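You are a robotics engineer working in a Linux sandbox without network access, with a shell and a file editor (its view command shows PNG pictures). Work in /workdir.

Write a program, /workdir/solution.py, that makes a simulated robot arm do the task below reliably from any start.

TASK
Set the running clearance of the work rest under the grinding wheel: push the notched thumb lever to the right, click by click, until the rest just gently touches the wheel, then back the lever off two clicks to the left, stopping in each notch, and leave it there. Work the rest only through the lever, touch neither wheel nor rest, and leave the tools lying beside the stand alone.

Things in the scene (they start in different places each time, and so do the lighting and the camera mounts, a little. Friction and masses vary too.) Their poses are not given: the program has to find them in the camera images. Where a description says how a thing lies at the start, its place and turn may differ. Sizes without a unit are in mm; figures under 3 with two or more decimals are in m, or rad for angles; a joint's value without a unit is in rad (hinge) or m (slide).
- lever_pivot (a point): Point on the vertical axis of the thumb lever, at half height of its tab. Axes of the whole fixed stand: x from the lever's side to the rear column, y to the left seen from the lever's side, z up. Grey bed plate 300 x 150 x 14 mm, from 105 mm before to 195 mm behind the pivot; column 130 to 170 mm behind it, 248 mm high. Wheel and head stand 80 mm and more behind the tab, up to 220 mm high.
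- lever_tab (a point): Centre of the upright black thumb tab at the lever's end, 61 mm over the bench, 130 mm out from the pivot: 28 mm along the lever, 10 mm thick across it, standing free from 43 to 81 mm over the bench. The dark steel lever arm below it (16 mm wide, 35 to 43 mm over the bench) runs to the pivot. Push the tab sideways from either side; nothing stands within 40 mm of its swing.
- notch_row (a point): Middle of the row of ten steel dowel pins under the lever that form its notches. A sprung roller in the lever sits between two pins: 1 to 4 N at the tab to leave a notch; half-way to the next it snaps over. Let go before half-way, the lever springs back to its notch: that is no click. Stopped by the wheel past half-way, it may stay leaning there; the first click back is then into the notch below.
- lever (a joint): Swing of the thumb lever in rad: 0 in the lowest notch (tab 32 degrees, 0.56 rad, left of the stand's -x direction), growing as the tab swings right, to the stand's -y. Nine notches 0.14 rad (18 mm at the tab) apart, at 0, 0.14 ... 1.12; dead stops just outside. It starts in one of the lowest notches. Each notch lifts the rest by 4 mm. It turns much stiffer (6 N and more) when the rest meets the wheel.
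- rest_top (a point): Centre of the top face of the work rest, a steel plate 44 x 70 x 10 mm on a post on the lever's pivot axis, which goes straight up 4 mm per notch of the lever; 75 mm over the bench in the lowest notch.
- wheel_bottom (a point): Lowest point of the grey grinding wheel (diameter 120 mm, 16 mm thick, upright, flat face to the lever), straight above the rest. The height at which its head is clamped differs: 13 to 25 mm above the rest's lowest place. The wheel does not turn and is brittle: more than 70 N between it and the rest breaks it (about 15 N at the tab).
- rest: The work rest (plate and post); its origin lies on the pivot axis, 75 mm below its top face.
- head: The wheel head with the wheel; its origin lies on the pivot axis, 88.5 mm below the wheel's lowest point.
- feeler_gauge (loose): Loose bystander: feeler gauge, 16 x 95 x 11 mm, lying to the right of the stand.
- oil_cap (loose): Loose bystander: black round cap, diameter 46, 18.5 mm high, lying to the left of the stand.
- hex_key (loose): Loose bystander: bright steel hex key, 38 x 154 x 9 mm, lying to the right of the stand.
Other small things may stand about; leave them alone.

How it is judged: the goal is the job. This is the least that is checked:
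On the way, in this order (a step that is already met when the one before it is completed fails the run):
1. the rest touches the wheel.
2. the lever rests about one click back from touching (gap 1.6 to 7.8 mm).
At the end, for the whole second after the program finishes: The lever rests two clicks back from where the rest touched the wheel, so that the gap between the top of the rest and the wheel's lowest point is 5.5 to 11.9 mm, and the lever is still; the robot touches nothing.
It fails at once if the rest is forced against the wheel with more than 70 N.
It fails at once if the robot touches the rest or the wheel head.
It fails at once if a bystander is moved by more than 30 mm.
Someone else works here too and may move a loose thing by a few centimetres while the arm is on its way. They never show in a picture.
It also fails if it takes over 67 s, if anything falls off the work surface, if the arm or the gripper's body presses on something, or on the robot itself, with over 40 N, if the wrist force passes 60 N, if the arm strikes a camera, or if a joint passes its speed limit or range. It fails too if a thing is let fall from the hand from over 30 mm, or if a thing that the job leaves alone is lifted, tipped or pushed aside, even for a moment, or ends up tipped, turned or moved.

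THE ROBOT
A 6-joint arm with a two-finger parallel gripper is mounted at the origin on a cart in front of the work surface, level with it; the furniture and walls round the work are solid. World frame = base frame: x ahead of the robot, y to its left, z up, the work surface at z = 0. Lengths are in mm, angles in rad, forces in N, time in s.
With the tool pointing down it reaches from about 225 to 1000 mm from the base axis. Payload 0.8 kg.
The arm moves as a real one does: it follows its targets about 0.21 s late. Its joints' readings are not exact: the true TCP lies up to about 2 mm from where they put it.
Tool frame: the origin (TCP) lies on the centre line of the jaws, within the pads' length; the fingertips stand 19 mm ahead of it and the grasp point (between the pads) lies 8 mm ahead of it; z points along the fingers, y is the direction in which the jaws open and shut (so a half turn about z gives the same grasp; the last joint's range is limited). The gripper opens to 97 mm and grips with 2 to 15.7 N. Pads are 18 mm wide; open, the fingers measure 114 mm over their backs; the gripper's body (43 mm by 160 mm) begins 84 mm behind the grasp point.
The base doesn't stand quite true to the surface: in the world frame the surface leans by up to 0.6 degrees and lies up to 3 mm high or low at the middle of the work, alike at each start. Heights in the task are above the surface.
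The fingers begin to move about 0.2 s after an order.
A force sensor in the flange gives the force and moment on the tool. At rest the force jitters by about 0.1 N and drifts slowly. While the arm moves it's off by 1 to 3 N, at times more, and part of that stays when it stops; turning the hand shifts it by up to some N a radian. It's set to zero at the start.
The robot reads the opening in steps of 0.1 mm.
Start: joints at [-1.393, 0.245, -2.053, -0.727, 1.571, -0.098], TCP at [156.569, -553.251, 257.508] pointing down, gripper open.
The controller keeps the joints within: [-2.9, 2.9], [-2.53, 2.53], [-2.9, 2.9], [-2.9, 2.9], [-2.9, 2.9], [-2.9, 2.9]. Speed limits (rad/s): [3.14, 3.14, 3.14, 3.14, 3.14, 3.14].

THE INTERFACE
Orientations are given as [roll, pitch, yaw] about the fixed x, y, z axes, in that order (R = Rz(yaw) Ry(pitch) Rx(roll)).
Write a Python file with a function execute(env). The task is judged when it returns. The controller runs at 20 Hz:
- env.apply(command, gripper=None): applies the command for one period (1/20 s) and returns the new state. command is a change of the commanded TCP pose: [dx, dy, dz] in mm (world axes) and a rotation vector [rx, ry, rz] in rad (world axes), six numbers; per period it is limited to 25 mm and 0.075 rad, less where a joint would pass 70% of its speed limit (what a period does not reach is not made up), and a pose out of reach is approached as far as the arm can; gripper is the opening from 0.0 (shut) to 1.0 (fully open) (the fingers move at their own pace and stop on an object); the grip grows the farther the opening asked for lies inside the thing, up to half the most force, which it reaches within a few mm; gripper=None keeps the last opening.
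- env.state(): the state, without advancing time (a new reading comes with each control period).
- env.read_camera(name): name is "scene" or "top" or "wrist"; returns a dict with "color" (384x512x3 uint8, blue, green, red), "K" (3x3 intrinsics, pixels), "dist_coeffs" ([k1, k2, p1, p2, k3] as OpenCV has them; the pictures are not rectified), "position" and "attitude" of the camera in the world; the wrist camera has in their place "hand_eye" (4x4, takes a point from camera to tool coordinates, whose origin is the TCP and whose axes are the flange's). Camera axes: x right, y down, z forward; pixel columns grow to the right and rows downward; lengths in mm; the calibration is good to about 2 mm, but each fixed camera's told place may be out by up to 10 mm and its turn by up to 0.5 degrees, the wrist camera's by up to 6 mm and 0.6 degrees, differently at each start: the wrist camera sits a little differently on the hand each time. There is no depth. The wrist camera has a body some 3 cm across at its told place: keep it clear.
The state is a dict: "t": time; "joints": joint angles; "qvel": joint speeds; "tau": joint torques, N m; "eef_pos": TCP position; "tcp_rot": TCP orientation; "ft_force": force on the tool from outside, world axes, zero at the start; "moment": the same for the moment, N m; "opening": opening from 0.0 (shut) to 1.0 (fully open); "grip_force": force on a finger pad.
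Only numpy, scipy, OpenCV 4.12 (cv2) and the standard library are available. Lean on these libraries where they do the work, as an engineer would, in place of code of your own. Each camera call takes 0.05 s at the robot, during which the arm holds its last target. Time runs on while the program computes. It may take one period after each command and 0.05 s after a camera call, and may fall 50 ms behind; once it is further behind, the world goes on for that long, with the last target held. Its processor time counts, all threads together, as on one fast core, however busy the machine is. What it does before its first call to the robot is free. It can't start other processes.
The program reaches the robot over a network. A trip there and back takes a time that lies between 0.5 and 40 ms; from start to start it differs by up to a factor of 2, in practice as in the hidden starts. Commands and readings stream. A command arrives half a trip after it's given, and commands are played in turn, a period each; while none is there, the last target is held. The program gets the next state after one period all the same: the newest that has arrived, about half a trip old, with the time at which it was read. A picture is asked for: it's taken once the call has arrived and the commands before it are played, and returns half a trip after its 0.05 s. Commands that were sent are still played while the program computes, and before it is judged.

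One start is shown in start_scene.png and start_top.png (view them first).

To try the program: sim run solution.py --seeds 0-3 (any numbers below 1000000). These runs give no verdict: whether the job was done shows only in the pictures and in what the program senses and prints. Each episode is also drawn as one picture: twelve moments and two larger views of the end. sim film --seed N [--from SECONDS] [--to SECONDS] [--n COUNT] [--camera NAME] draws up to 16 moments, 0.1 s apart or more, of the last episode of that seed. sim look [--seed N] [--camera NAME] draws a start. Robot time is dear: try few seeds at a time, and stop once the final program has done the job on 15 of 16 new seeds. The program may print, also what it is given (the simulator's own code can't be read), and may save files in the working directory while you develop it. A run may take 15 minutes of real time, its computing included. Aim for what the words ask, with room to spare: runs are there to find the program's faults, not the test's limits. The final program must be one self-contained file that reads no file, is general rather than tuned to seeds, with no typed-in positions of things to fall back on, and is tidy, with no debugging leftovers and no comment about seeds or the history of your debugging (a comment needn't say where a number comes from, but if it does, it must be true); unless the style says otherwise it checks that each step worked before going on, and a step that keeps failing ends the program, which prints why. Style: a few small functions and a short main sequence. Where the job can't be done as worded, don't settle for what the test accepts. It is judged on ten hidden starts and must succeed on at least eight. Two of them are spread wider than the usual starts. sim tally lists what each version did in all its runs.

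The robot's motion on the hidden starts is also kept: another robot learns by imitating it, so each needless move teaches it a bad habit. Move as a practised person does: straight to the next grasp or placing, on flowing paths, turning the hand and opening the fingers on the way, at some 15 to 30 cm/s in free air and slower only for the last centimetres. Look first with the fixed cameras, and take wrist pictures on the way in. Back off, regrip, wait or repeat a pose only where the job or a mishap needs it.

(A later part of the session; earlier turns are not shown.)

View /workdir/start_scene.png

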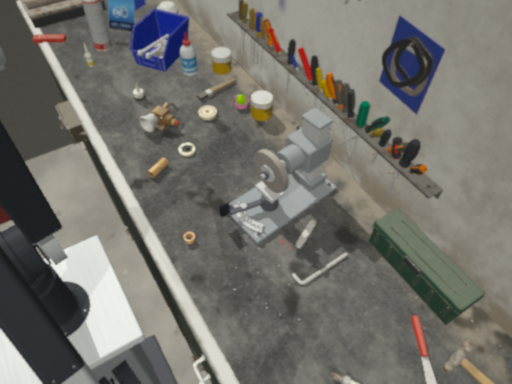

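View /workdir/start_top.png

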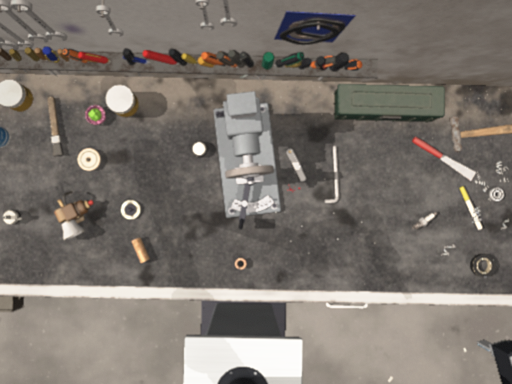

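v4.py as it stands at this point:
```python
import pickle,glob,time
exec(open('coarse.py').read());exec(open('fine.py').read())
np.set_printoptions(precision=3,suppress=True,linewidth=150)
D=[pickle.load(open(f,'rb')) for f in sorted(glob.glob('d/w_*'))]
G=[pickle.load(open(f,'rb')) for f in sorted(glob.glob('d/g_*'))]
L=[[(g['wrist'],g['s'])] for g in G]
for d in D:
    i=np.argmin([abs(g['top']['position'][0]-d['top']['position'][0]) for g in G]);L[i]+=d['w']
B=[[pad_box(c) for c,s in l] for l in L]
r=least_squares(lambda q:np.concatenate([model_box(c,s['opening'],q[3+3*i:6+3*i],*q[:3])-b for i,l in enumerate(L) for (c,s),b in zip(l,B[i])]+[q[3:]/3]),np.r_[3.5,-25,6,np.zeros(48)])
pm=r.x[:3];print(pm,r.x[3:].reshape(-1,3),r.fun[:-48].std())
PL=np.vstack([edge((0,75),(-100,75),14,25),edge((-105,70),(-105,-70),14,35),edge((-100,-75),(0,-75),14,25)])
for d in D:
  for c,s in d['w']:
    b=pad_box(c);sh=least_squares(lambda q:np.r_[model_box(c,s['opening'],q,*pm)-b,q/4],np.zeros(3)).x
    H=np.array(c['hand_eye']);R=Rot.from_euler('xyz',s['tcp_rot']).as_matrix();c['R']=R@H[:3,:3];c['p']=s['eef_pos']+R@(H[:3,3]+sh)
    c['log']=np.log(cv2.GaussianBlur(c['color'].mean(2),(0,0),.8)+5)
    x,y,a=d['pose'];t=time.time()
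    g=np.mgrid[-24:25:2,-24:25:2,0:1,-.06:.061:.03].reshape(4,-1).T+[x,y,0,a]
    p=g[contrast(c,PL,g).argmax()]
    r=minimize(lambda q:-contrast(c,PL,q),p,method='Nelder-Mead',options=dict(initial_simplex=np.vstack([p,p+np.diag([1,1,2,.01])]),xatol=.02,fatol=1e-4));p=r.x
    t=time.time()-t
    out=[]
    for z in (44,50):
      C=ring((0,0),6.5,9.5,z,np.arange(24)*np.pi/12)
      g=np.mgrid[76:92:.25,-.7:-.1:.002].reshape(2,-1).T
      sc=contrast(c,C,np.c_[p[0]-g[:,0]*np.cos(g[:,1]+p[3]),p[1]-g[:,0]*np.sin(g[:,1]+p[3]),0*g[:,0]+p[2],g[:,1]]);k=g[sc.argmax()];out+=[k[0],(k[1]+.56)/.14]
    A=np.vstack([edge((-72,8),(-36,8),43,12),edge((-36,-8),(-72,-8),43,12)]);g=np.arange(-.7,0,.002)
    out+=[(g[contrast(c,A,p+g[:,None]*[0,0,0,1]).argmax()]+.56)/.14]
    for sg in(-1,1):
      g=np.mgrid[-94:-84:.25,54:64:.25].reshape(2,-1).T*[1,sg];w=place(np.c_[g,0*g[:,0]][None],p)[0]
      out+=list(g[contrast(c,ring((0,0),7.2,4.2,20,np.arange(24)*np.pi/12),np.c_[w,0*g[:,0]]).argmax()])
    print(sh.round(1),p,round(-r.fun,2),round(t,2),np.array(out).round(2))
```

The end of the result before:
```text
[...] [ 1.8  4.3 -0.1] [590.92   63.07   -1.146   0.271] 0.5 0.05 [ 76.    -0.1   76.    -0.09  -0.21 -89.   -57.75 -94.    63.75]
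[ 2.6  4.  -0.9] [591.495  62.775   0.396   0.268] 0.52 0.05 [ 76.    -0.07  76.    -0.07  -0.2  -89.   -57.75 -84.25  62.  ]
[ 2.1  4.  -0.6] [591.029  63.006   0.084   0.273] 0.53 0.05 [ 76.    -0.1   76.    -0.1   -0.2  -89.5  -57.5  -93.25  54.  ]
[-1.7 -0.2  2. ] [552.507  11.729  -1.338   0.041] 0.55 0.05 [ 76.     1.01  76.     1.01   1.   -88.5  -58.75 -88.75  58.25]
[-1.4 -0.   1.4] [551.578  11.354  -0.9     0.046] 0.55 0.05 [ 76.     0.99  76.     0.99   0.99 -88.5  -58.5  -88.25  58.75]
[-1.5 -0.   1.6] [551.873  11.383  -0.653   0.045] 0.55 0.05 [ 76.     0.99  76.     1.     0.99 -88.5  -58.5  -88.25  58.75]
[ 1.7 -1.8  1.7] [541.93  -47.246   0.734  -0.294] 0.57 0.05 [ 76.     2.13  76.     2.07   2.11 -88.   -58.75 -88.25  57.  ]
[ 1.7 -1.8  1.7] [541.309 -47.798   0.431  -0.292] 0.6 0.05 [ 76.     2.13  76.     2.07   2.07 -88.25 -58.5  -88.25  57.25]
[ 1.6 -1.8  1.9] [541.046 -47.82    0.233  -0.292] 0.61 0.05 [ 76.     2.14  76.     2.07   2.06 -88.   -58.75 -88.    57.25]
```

```bash
cd /workdir; sed -i 's/for z in (44,50)/for z in (50,54,58)/;s/76:92/68:82/' v4.py; python3 v4.py | tail -12 | cut -d']' -f3
```

```text
 0.56 0.07 [ 75.75   2.07  76.25   2.01  76.75   1.96   3.26 -88.   -59.25 -88.    57.  
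 0.57 0.05 [ 75.75   2.04  76.     2.    76.5    1.94   2.07 -88.   -59.   -87.75  57.25
 0.57 0.06 [ 75.75   2.03  76.     1.99  76.5    1.91   2.07 -88.5  -59.   -87.75  57.75
 0.5 0.05 [ 75.75  -0.09  76.5   -0.09  77.25  -0.07  -0.21 -89.   -57.75 -94.    63.75
 0.52 0.05 [ 76.    -0.07  76.75  -0.07  77.5   -0.09  -0.2  -89.   -57.75 -84.25  62.  
 0.53 0.06 [ 76.    -0.1   76.75  -0.1   77.5   -0.1   -0.2  -89.5  -57.5  -93.25  54.  
 0.55 0.06 [ 76.     1.01  76.75   1.01  77.5    1.01   1.   -88.5  -58.75 -88.75  58.25
 0.55 0.06 [ 75.5    0.99  76.25   0.99  76.75   0.99   0.99 -88.5  -58.5  -88.25  58.75
 0.55 0.05 [ 75.75   1.    76.25   1.    77.     1.     0.99 -88.5  -58.5  -88.25  58.75
 0.57 0.05 [ 75.75   2.07  76.25   2.03  77.     1.99   2.11 -88.   -58.75 -88.25  57.  
 0.6 0.05 [ 75.75   2.07  76.25   2.03  76.75   1.99   2.07 -88.25 -58.5  -88.25  57.25
 0.61 0.05 [ 75.75   2.07  76.     2.03  76.75   1.99   2.06 -88.   -58.75 -88.    57.25
```

```bash
cd /workdir; cat > base.py <<'E'
"""Set the work rest's clearance: lever right until the rest meets the wheel, then two clicks back.

The tab rides loosely between the two fingers, so it can be pushed either way and is free to
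drop into its notches. Lengths are in mm, lever positions in notches (0 is the lowest), and a
stand pose is (x, y, z, yaw) of the foot of the pivot axis.
"""
import cv2
import numpy as np
from scipy.interpolate import BPoly
from scipy.ndimage import map_coordinates
from scipy.optimize import least_squares, minimize
from scipy.spatial.transform import Rotation

DT = 0.05
STROKE = 97.0                       # full opening of the gripper
NOTCH, LOWEST = 0.14, -0.56         # notch pitch and lowest notch, rad
TAB_RADIUS, TAB_THICKNESS = 130.0, 10.0
PITCH = NOTCH * TAB_RADIUS          # travel of the tab per notch
PLATE_TOP = 14.0
CAP_RADIUS, CAP_TOP = 76.3, 54.0    # bright cap of the sprung roller on the lever
LEAN = 0.12                         # the hand leans back to keep its camera off the wheel
WORK_HEIGHT, CLEAR_HEIGHT = 76.0, 135.0


class Failure(Exception):
    """A step did not work."""


# ---------------------------------------------------------------- seeing

def project(cam, points):
    local = (points - cam["position"]) @ cam["axes"]
    xy = local[..., :2] / local[..., 2:]
    r2 = (xy ** 2).sum(-1, keepdims=True)
    K, k = np.asarray(cam["K"]), cam["dist_coeffs"]
    return xy * (1 + k[0] * r2 + k[1] * r2 ** 2) * K.diagonal()[:2] + K[:2, 2]


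def find_stand(env):
    """Rough stand pose: match the bright bed plate in the rectified top picture."""
    cam = dict(env.read_camera("top"))
    cam["axes"] = Rotation.from_euler("xyz", cam["attitude"]).as_matrix()
    cell, half = 5.0, 30
    X, Y = np.meshgrid(np.arange(250, 900, cell), np.arange(-450, 550, cell))
    pixels = project(cam, np.dstack([X, Y, np.full_like(X, PLATE_TOP)]))
    bench = cv2.remap(cam["color"][..., 0], pixels.astype(np.float32), None, cv2.INTER_LINEAR)
    bench = np.clip(bench / np.median(bench), 0.9, 1.6).astype(np.float32)
    dy, dx = cell * np.mgrid[-half:half + 1, -half:half + 1]
    matches = []
    for yaw in np.arange(-0.9, 0.91, 0.03):
        x, y = dx * np.cos(yaw) + dy * np.sin(yaw), dy * np.cos(yaw) - dx * np.sin(yaw)
        inside = np.minimum(x + 105, 75 - abs(y))
        rim = np.clip(inside / cell, -1, 1) * (abs(inside) < 25) * (x < 120)
        rim /= np.where(rim > 0, rim[rim > 0].sum(), -rim[rim < 0].sum())
        _, score, _, (i, j) = cv2.minMaxLoc(
            cv2.matchTemplate(bench, rim.astype(np.float32), cv2.TM_CCORR))
        matches.append((score, X[0, i + half], Y[j + half, 0], 0.0, yaw))
    score, *stand = max(matches)
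    if score < 0.25:
        raise Failure("the stand is not in the top picture")
    return np.array(stand)


def camera_mount(cam, opening):
    """Place of the wrist camera in the tool frame, corrected by where it sees the blue pads."""
    told = np.asarray(cam["hand_eye"])
    corners = np.array([[x, side * (opening * STROKE / 2 + 2.4), z]
                        for side in (-1, 1) for x, z in ((9, -34.9), (-9, -34.9), (5.8, 19))])

    def box(shift):
        pixels = project(dict(cam, axes=told[:3, :3], position=told[:3, 3] + shift), corners)
        return np.r_[pixels.min(0), pixels.max(0)]

    left, top, right, bottom = (box(0) + [-25, -20, 25, 20]).astype(int)
    blue, _, red = cv2.split(cam["color"][top:bottom, left:right].astype(np.float32))
    mask = ((blue - red > 0.11 * (blue + red + 10)) & (blue - red > 12)).astype(np.uint8)
    mask = cv2.morphologyEx(mask, cv2.MORPH_OPEN, np.ones((3, 3)))
    _, labels, stats, _ = cv2.connectedComponentsWithStats(mask)
    pads = np.isin(labels, 1 + np.argsort(-stats[1:, cv2.CC_STAT_AREA])[:2])
    x, y, w, h = cv2.boundingRect(pads.astype(np.uint8))
    seen = np.array([x, y, x + w, y + h]) + [left, top, left, top] - 0.5
    fit = least_squares(lambda shift: np.r_[box(shift) - seen, shift / 4], np.zeros(3))
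    return told[:3, 3] + (fit.x if fit.cost < 12 else 0)


def straight_edge(start, end, count):
    """Pairs of points (bright, dark) across an edge of the plate, which lies to its left."""
    along = np.subtract(end, start)
    across = 1.5 * np.array([-along[1], along[0], 0]) / np.hypot(*along)
    points = np.c_[np.linspace(start, end, count), np.full(count, PLATE_TOP)]
    return np.stack([points + across, points - across], 1)


def round_edge(centre, bright_radius, dark_radius, count):
    """Pairs of points (bright, dark) across a level circle."""
    angle = np.linspace(0, 2 * np.pi, count, endpoint=False)
    out = np.c_[np.cos(angle), np.sin(angle), np.zeros(count)]
    return np.stack([centre + bright_radius * out, centre + dark_radius * out], 1)


PLATE_EDGES = np.vstack([straight_edge((-10, 75), (-100, 75), 20),
                         straight_edge((-105, 70), (-105, -70), 30),
                         straight_edge((-100, -75), (-10, -75), 20),
                         round_edge((-88.3, 58.3, 20), 7.2, 4.2, 8),      # bolt heads
                         round_edge((-88.3, -58.3, 20), 7.2, 4.2, 8)])
CAP_EDGE = round_edge((-CAP_RADIUS, 0, CAP_TOP), 6.5, 9.5, 32)


def contrast(cam, edges, poses):
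    """How well (-1 to 1) the edges show in the picture when placed at each of the poses."""
    x, y, z, yaw = np.moveaxis(poses[..., None, None, :], -1, 0)
    u, v, w = np.moveaxis(edges, -1, 0)
    c, s = np.cos(yaw), np.sin(yaw)
    pixels = project(cam, np.stack([x + c * u - s * v, y + s * u + c * v, z + w], -1))
    light = map_coordinates(cam["light"], [pixels[..., 1], pixels[..., 0]], order=1, mode="nearest")
    step = light[..., 0] - light[..., 1]
    return (step / (abs(step) + 0.25)).mean(-1)


def look(env, guess, reach):
    """Stand pose (within reach of the guess) and lever position from a wrist picture."""
    cam, state = dict(env.read_camera("wrist")), env.state()
    hand = Rotation.from_euler("xyz", state["tcp_rot"]).as_matrix()
    cam["position"] = state["eef_pos"] + hand @ camera_mount(cam, state["opening"])
    cam["axes"] = hand @ np.asarray(cam["hand_eye"])[:3, :3]
    grey = cv2.cvtColor(cam["color"], cv2.COLOR_BGR2GRAY).astype(np.float32)
    cam["light"] = np.log(cv2.GaussianBlur(grey, (0, 0), 0.8) + 5)

    shifts = np.arange(-reach, reach + 1, 2.0)
    turns = np.array([-1, 0, 1]) * reach / 800
    poses = guess + np.stack(np.meshgrid(shifts, shifts, 0, turns), -1).reshape(-1, 4)
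    best = poses[contrast(cam, PLATE_EDGES[::2], poses).argmax()]
    simplex = np.vstack([best, best + np.diag([1, 1, 2, 0.01])])
    fit = minimize(lambda pose: -contrast(cam, PLATE_EDGES, pose), best, method="Nelder-Mead",
                   options=dict(initial_simplex=simplex, xatol=0.05, fatol=3e-4))
    levers = np.arange(-0.5, 8.5, 0.02)
    scores = contrast(cam, CAP_EDGE, fit.x + np.outer(LOWEST + NOTCH * levers, [0, 0, 0, 1]))
    if -fit.fun < 0.25 or scores.max() < 0.15:
        raise Failure("the stand and its lever are not clear in the wrist picture")
    return fit.x, levers[scores.argmax()]


# ---------------------------------------------------------------- moving

def hand_pose(stand, lever, height=WORK_HEIGHT):
    """TCP position and turn that put the jaws astride the tab at a lever position."""
    yaw = stand[3] + LOWEST + NOTCH * lever
    position = stand[:3] + [-TAB_RADIUS * np.cos(yaw), -TAB_RADIUS * np.sin(yaw), height]
    return position, Rotation.from_euler("xyz", [np.pi, -LEAN, yaw])


def ease(seconds):
    """Progress (0 to 1) after each period of a move that starts and ends smoothly."""
    u = np.linspace(0, 1, int(np.ceil(seconds / DT)) + 1)[1:]
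    return u * u * (3 - 2 * u)


class Arm:
    """Keeps the commanded pose, so that targets can be absolute."""

    def __init__(self, env):
        state = env.state()
        self.env = env
        self.position = np.array(state["eef_pos"])
        self.turn = Rotation.from_euler("xyz", state["tcp_rot"])

    def step(self, position, turn, gap=None):
        command = np.r_[position - self.position, (turn * self.turn.inv()).as_rotvec()]
        self.position, self.turn = position, turn
        return self.env.apply(command, None if gap is None else gap / STROKE)

    def hold(self, seconds, gap=None):
        return [self.step(self.position, self.turn, gap) for _ in range(round(seconds / DT))]

    def move(self, position, turn, seconds, gap=None, via=()):
        path = BPoly(np.array([self.position, *via, position])[:, None], [0, 1])
        start, swing = self.turn, (turn * self.turn.inv()).as_rotvec()
        for u in ease(seconds):
            self.step(path(u), Rotation.from_rotvec(u * swing) * start, gap)
E
cat > wrap.py <<'E'

import pickle
_ex=execute
class _Env:
    def __init__(s,e): s.e=e;s.log=[];s.cams=[];s.cmd=np.array(e.state()['eef_pos'])
    def state(s): return s.e.state()
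    def apply(s,c,gripper=None):
        r=s.e.apply(c,gripper);s.cmd=s.cmd+c[:3];s.log.append(dict(r,cmd=s.cmd));return r
    def read_camera(s,n):
        c=s.e.read_camera(n);s.cams.append((n,c,s.e.state()));return c
_look=look;_L=[]
def look(env,*a,**k):
    r=_look(env,*a,**k);_L.append((env.state()['t'],a,r));print('look t=%.2f'%env.state()['t'],np.round(r[0],3),round(r[1],2));return r
def execute(env):
    e=_Env(env)
    try: _ex(e)
    finally:
        n='d/%s_%d.pkl'%(TAG,e.cams[0][1]['position'][0]*1e4);print(n)
        pickle.dump(dict(log=e.log,cams=e.cams,looks=_L),open(n,'wb'))
E
(cat base.py; cat <<'E'
TAG='a'
def execute(env):
    arm=Arm(env);stand=find_stand(env)
    p,R=hand_pose(stand,1,150)
    arm.move(p,R,3.6,36,via=[p+[0,-60,70]]);arm.hold(.3)
    stand,l=look(env,stand,36)
    p,R=hand_pose(stand,l)
    arm.move(p,R,1.2,26,via=[p+[0,0,55],p+[0,0,45]]);arm.hold(.8,16)
    def F(s): return np.dot(s['ft_force'],-Rotation.from_euler('xyz',s['tcp_rot']).as_matrix()[:,1])
    f0=F(env.state())
    while l<7.5:
        l+=8*DT/PITCH;s=arm.step(*hand_pose(stand,l))
        if F(s)-f0>6.5:break
    def go(a,b,T):
        for u in ease(T): arm.step(*hand_pose(stand,a+(b-a)*u))
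    go(l,l-.1,.05);l-=.1;arm.hold(.6)
    _,k=look(env,stand,4)
    go(l,k-.2,.3);l=k-.2;arm.hold(.6);look(env,stand,4)
    for n in (round(k)-1,round(k)-2):
        go(l,n,1.5);l=n;arm.hold(.8);look(env,stand,4)
    arm.move(*hand_pose(stand,l,135),1,30);arm.hold(.4);look(env,stand,4)
E
cat wrap.py) > e2.py; sim run e2.py --seeds 0-2
cat > pl.py <<'E'
import pickle,glob,sys,numpy as np,cv2
from scipy.spatial.transform import Rotation
def load(f):
    d=pickle.load(open(f,'rb'));L=d['log'];st=d['looks'][0][2][0]
    A=lambda k:np.array([s[k] for s in L])
    n=lambda p:(np.arctan2(st[1]-p[:,1],st[0]-p[:,0])-st[3]+.56)/.14
    R=Rotation.from_euler('xyz',A('tcp_rot'));F=R.inv().apply(A('ft_force'))
    return d,A,n(A('eef_pos')),n(A('cmd')),F
if __name__=='__main__':
  ims=[]
  for f in sum([sorted(glob.glob(a)) for a in sys.argv[1:]],[]):
    d,A,n,c,F=load(f);t=A('t');i=np.argmax(t>d['looks'][0][0]);F=F-F[i];W=1800;H=420
    im=np.full((H,W,3),255,np.uint8);X=lambda x:(x-t[i])/(t[-1]-t[i]+.3)*W;Y=lambda y:H-(y+6)*24
    for y in range(-5,12): cv2.line(im,(0,Y(y)),(W,Y(y)),(225,)*3 if y else (120,)*3);cv2.putText(im,str(y),(0,Y(y)),0,.4,(0,0,0))
    for x in range(int(t[i])+1,int(t[-1])+1): cv2.line(im,(int(X(x)),0),(int(X(x)),H),(225,)*3);cv2.putText(im,str(x),(int(X(x)),H-3),0,.4,(0,0,0))
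    for y,col in((F[:,0],(200,200,0)),(F[:,2],(0,200,220)),(c,(150,)*3),(n,(0,0,0)),(A('grip_force'),(0,160,0)),(A('opening')*97-18,(255,0,0)),(-F[:,1],(0,0,255))):
        cv2.polylines(im,[np.c_[X(t),Y(y)][i:].astype(np.int32)],False,col,1,cv2.LINE_AA)
    for tt,_,r in d['looks']: cv2.circle(im,(int(X(tt)),int(Y(r[1]))),3,(255,0,255),-1)
    cv2.putText(im,f,(60,20),0,.6,(0,0,0));ims.append(im)
  cv2.imwrite('o.png',np.vstack(ims))
E
python3 pl.py 'd/a_*'
```

View /workdir/o.png

```text
seed 0: ran (23.12 s, 0.07 s of it while the program computed)
  peaks (forces smoothed over 0.04 s; joint_speed as a share of its limit): {'wrist_N': 9.05, 'joint_speed': 0.25}
  printed:
    look t=4.12 [ 5.41255e+02 -4.75790e+01  3.70000e-01 -2.90000e-01] 2.0
    look t=14.57 [ 5.3948e+02 -4.9296e+01 -7.0400e-01 -2.9500e-01] 4.98
    look t=15.55 [ 5.40392e+02 -4.90790e+01  7.99000e-01 -2.94000e-01] 4.9
    look t=17.93 [ 5.40638e+02 -4.91240e+01  1.27100e+00 -2.93000e-01] 4.02
    look t=20.32 [ 5.40424e+02 -4.87060e+01  1.00000e-03 -2.92000e-01] 3.0
    look t=21.81 [ 5.40687e+02 -4.82510e+01  3.76000e-01 -2.93000e-01] 3.04
    d/a_4967659.pkl
seed 1: ran (26.43 s, 0.09 s of it while the program computed)
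  peaks (forces smoothed over 0.04 s; joint_speed as a share of its limit): {'wrist_N': 6.41, 'joint_speed': 0.29}
  printed:
    look t=4.12 [ 5.91089e+02  6.28720e+01 -1.15100e+00  2.64000e-01] -0.08
    look t=17.94 [ 5.90184e+02  6.26500e+01 -3.78000e-01  2.69000e-01] 4.48
    look t=18.92 [ 5.8996e+02  6.2747e+01 -5.3300e-01  2.6900e-01] 4.44
    look t=21.28 [5.90268e+02 6.29920e+01 1.20000e-02 2.68000e-01] 2.94
    look t=23.65 [ 5.90295e+02  6.31450e+01 -1.20000e-02  2.70000e-01] 1.94
    look t=25.12 [ 5.90393e+02  6.31980e+01 -3.86000e-01  2.69000e-01] 1.94
    d/a_4915331.pkl
seed 2: ran (23.37 s, 0.08 s of it while the program computed)
  peaks (forces smoothed over 0.04 s; joint_speed as a share of its limit): {'wrist_N': 8.09, 'joint_speed': 0.29}
  printed:
    look t=4.13 [ 5.59811e+02  5.95700e+00 -1.28000e-01 -2.53000e-01] 2.1
    look t=14.82 [ 5.59528e+02  4.89200e+00 -1.61600e+00 -2.57000e-01] 5.32
    look t=15.80 [ 5.59527e+02  5.06100e+00 -9.12000e-01 -2.57000e-01] 5.04
    look t=18.18 [ 5.59139e+02  5.36500e+00 -1.43900e+00 -2.57000e-01] 4.0
    look t=20.57 [ 5.59954e+02  5.55000e+00 -7.47000e-01 -2.54000e-01] 3.0
    look t=22.05 [ 5.59494e+02  5.29900e+00 -9.04000e-01 -2.57000e-01] 3.0
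    d/a_4815826.pkl
seed 0 drawn, picture: /workdir/pics/film_29_0.png
seed 1 drawn, picture: /workdir/pics/film_29_1.png
seed 2 drawn, picture: /workdir/pics/film_29_2.png
3 run
```

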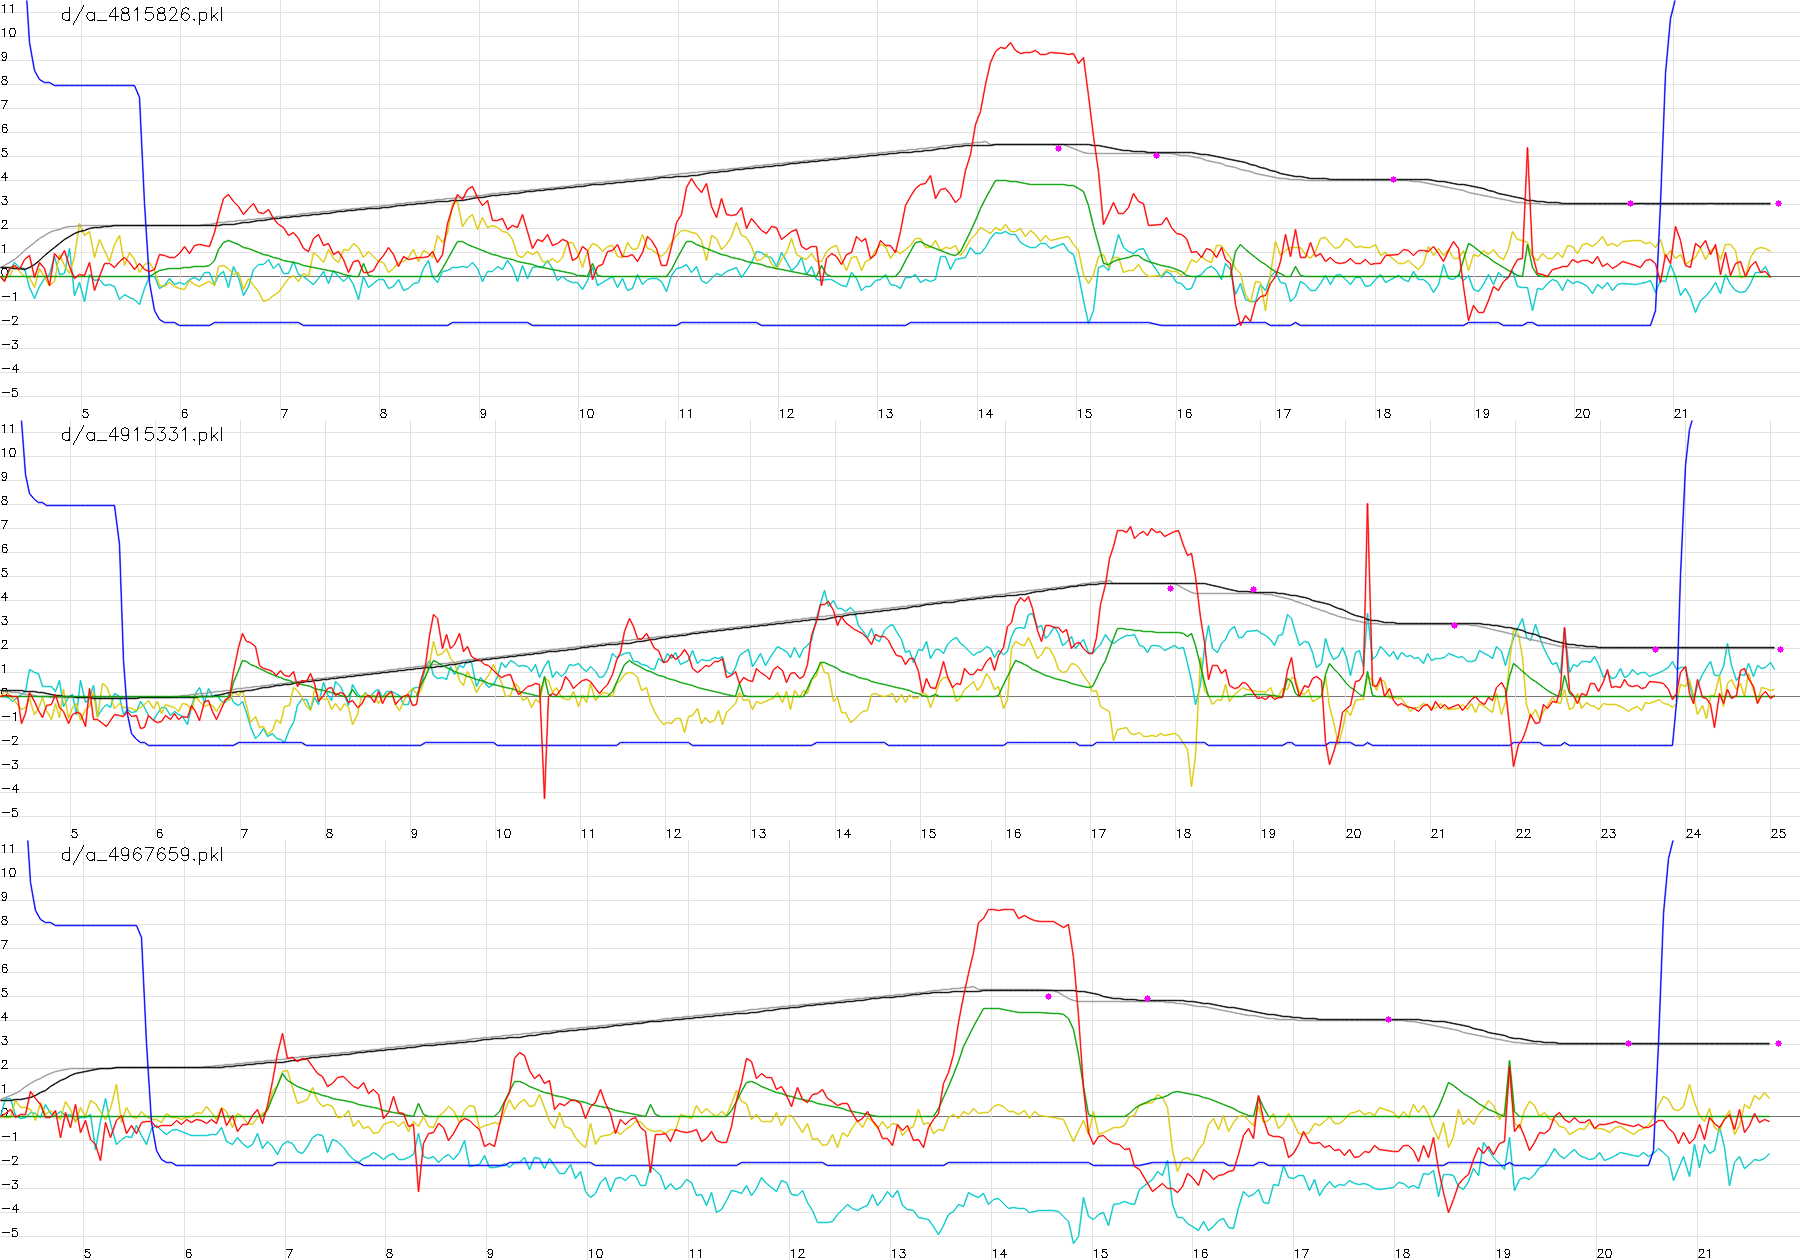

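```bash
cd /workdir; cat > v5.py <<'E'
from pl import *
np.set_printoptions(precision=3,suppress=True,linewidth=170)
for f in sorted(glob.glob(sys.argv[1])):
    d,A,n,c,F=load(f);g=2*A('grip_force');print(f)
    print(' onsets',np.array([np.interp(1.5,g[i-1:i+1],n[i-1:i+1]) for i in range(1,len(g)-2) if g[i-1]<1.5<=g[i] and g[i+2]>1.5]))
    i=np.argmax(np.minimum(g[:-2],g[2:])>5);print(np.c_[n,c,g][i-8:i+10].T)
    i=np.argmax(g>1.5);print(np.c_[n,g][i-4:i+14].T)
ims=[[c['color'] for n,c,s in load(f)[0]['cams'] if n=='wrist'] for f in sorted(glob.glob(sys.argv[1]))]
cv2.imwrite('o2.png',np.vstack([np.hstack([i[0],i[1],i[-2]]) for i in ims]))
E
python3 v5.py 'd/a_*'
```

View /workdir/o2.png

View /workdir/pics/film_29_0.png

```text
d/a_4815826.pkl
 onsets [2.111 3.124 4.136 5.15  5.23  4.816 3.801]
[[5.305 5.333 5.36  5.386 5.407 5.417 5.427 5.435 5.444 5.45  5.456 5.462 5.464 5.464 5.464 5.464 5.464 5.465]
 [5.397 5.419 5.441 5.463 5.485 5.507 5.529 5.551 5.573 5.595 5.495 5.495 5.495 5.495 5.495 5.495 5.495 5.495]
 [2.12  1.968 1.828 1.699 2.044 2.864 3.725 4.644 5.64  6.426 7.182 7.918 7.92  7.943 7.913 7.846 7.755 7.696]]
[[2.105 2.105 2.105 2.109 2.119 2.129 2.142 2.166 2.194 2.223 2.248 2.274 2.299 2.326 2.352 2.377 2.401 2.425]
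 [0.798 0.823 0.868 1.3   2.169 2.804 2.961 2.787 2.595 2.416 2.251 2.113 1.975 1.831 1.696 1.568 1.446 1.329]]
d/a_4915331.pkl
 onsets [0.162 1.166 2.168 3.17  4.172 4.663 3.845 2.836]
[[4.609 4.631 4.653 4.663 4.67  4.678 4.686 4.694 4.701 4.702 4.702 4.702 4.702 4.703 4.703 4.703 4.703 4.703]
 [4.667 4.689 4.711 4.733 4.755 4.777 4.799 4.699 4.699 4.699 4.699 4.699 4.699 4.699 4.699 4.699 4.699 4.699]
 [0.781 0.688 0.788 1.5   2.206 2.985 3.837 4.775 5.663 5.621 5.569 5.56  5.496 5.427 5.385 5.356 5.337 5.326]]
[[0.063 0.1   0.136 0.157 0.172 0.187 0.212 0.243 0.275 0.308 0.336 0.367 0.395 0.423 0.449 0.474 0.499 0.522]
 [0.    0.    0.    1.132 2.141 2.972 2.862 2.647 2.451 2.271 2.113 1.943 1.793 1.657 1.527 1.398 1.279 1.166]]
d/a_4967659.pkl
 onsets [2.227 3.247 4.259 5.152 4.822 3.925]
[[5.085 5.107 5.129 5.145 5.153 5.161 5.17  5.179 5.188 5.195 5.201 5.206 5.211 5.213 5.213 5.213 5.214 5.214]
 [5.165 5.187 5.209 5.231 5.253 5.275 5.297 5.319 5.341 5.363 5.385 5.285 5.285 5.285 5.285 5.285 5.285 5.285]
 [0.    0.    0.    0.612 1.56  2.483 3.486 4.577 5.762 6.617 7.42  8.221 8.992 8.995 8.988 8.944 8.861 8.757]]
[[2.158 2.179 2.201 2.22  2.228 2.235 2.244 2.268 2.298 2.329 2.36  2.391 2.418 2.443 2.468 2.492 2.515 2.538]
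 [0.    0.    0.    0.54  1.571 2.522 3.582 2.918 2.692 2.485 2.297 2.126 1.974 1.848 1.726 1.61  1.499 1.393]]
```

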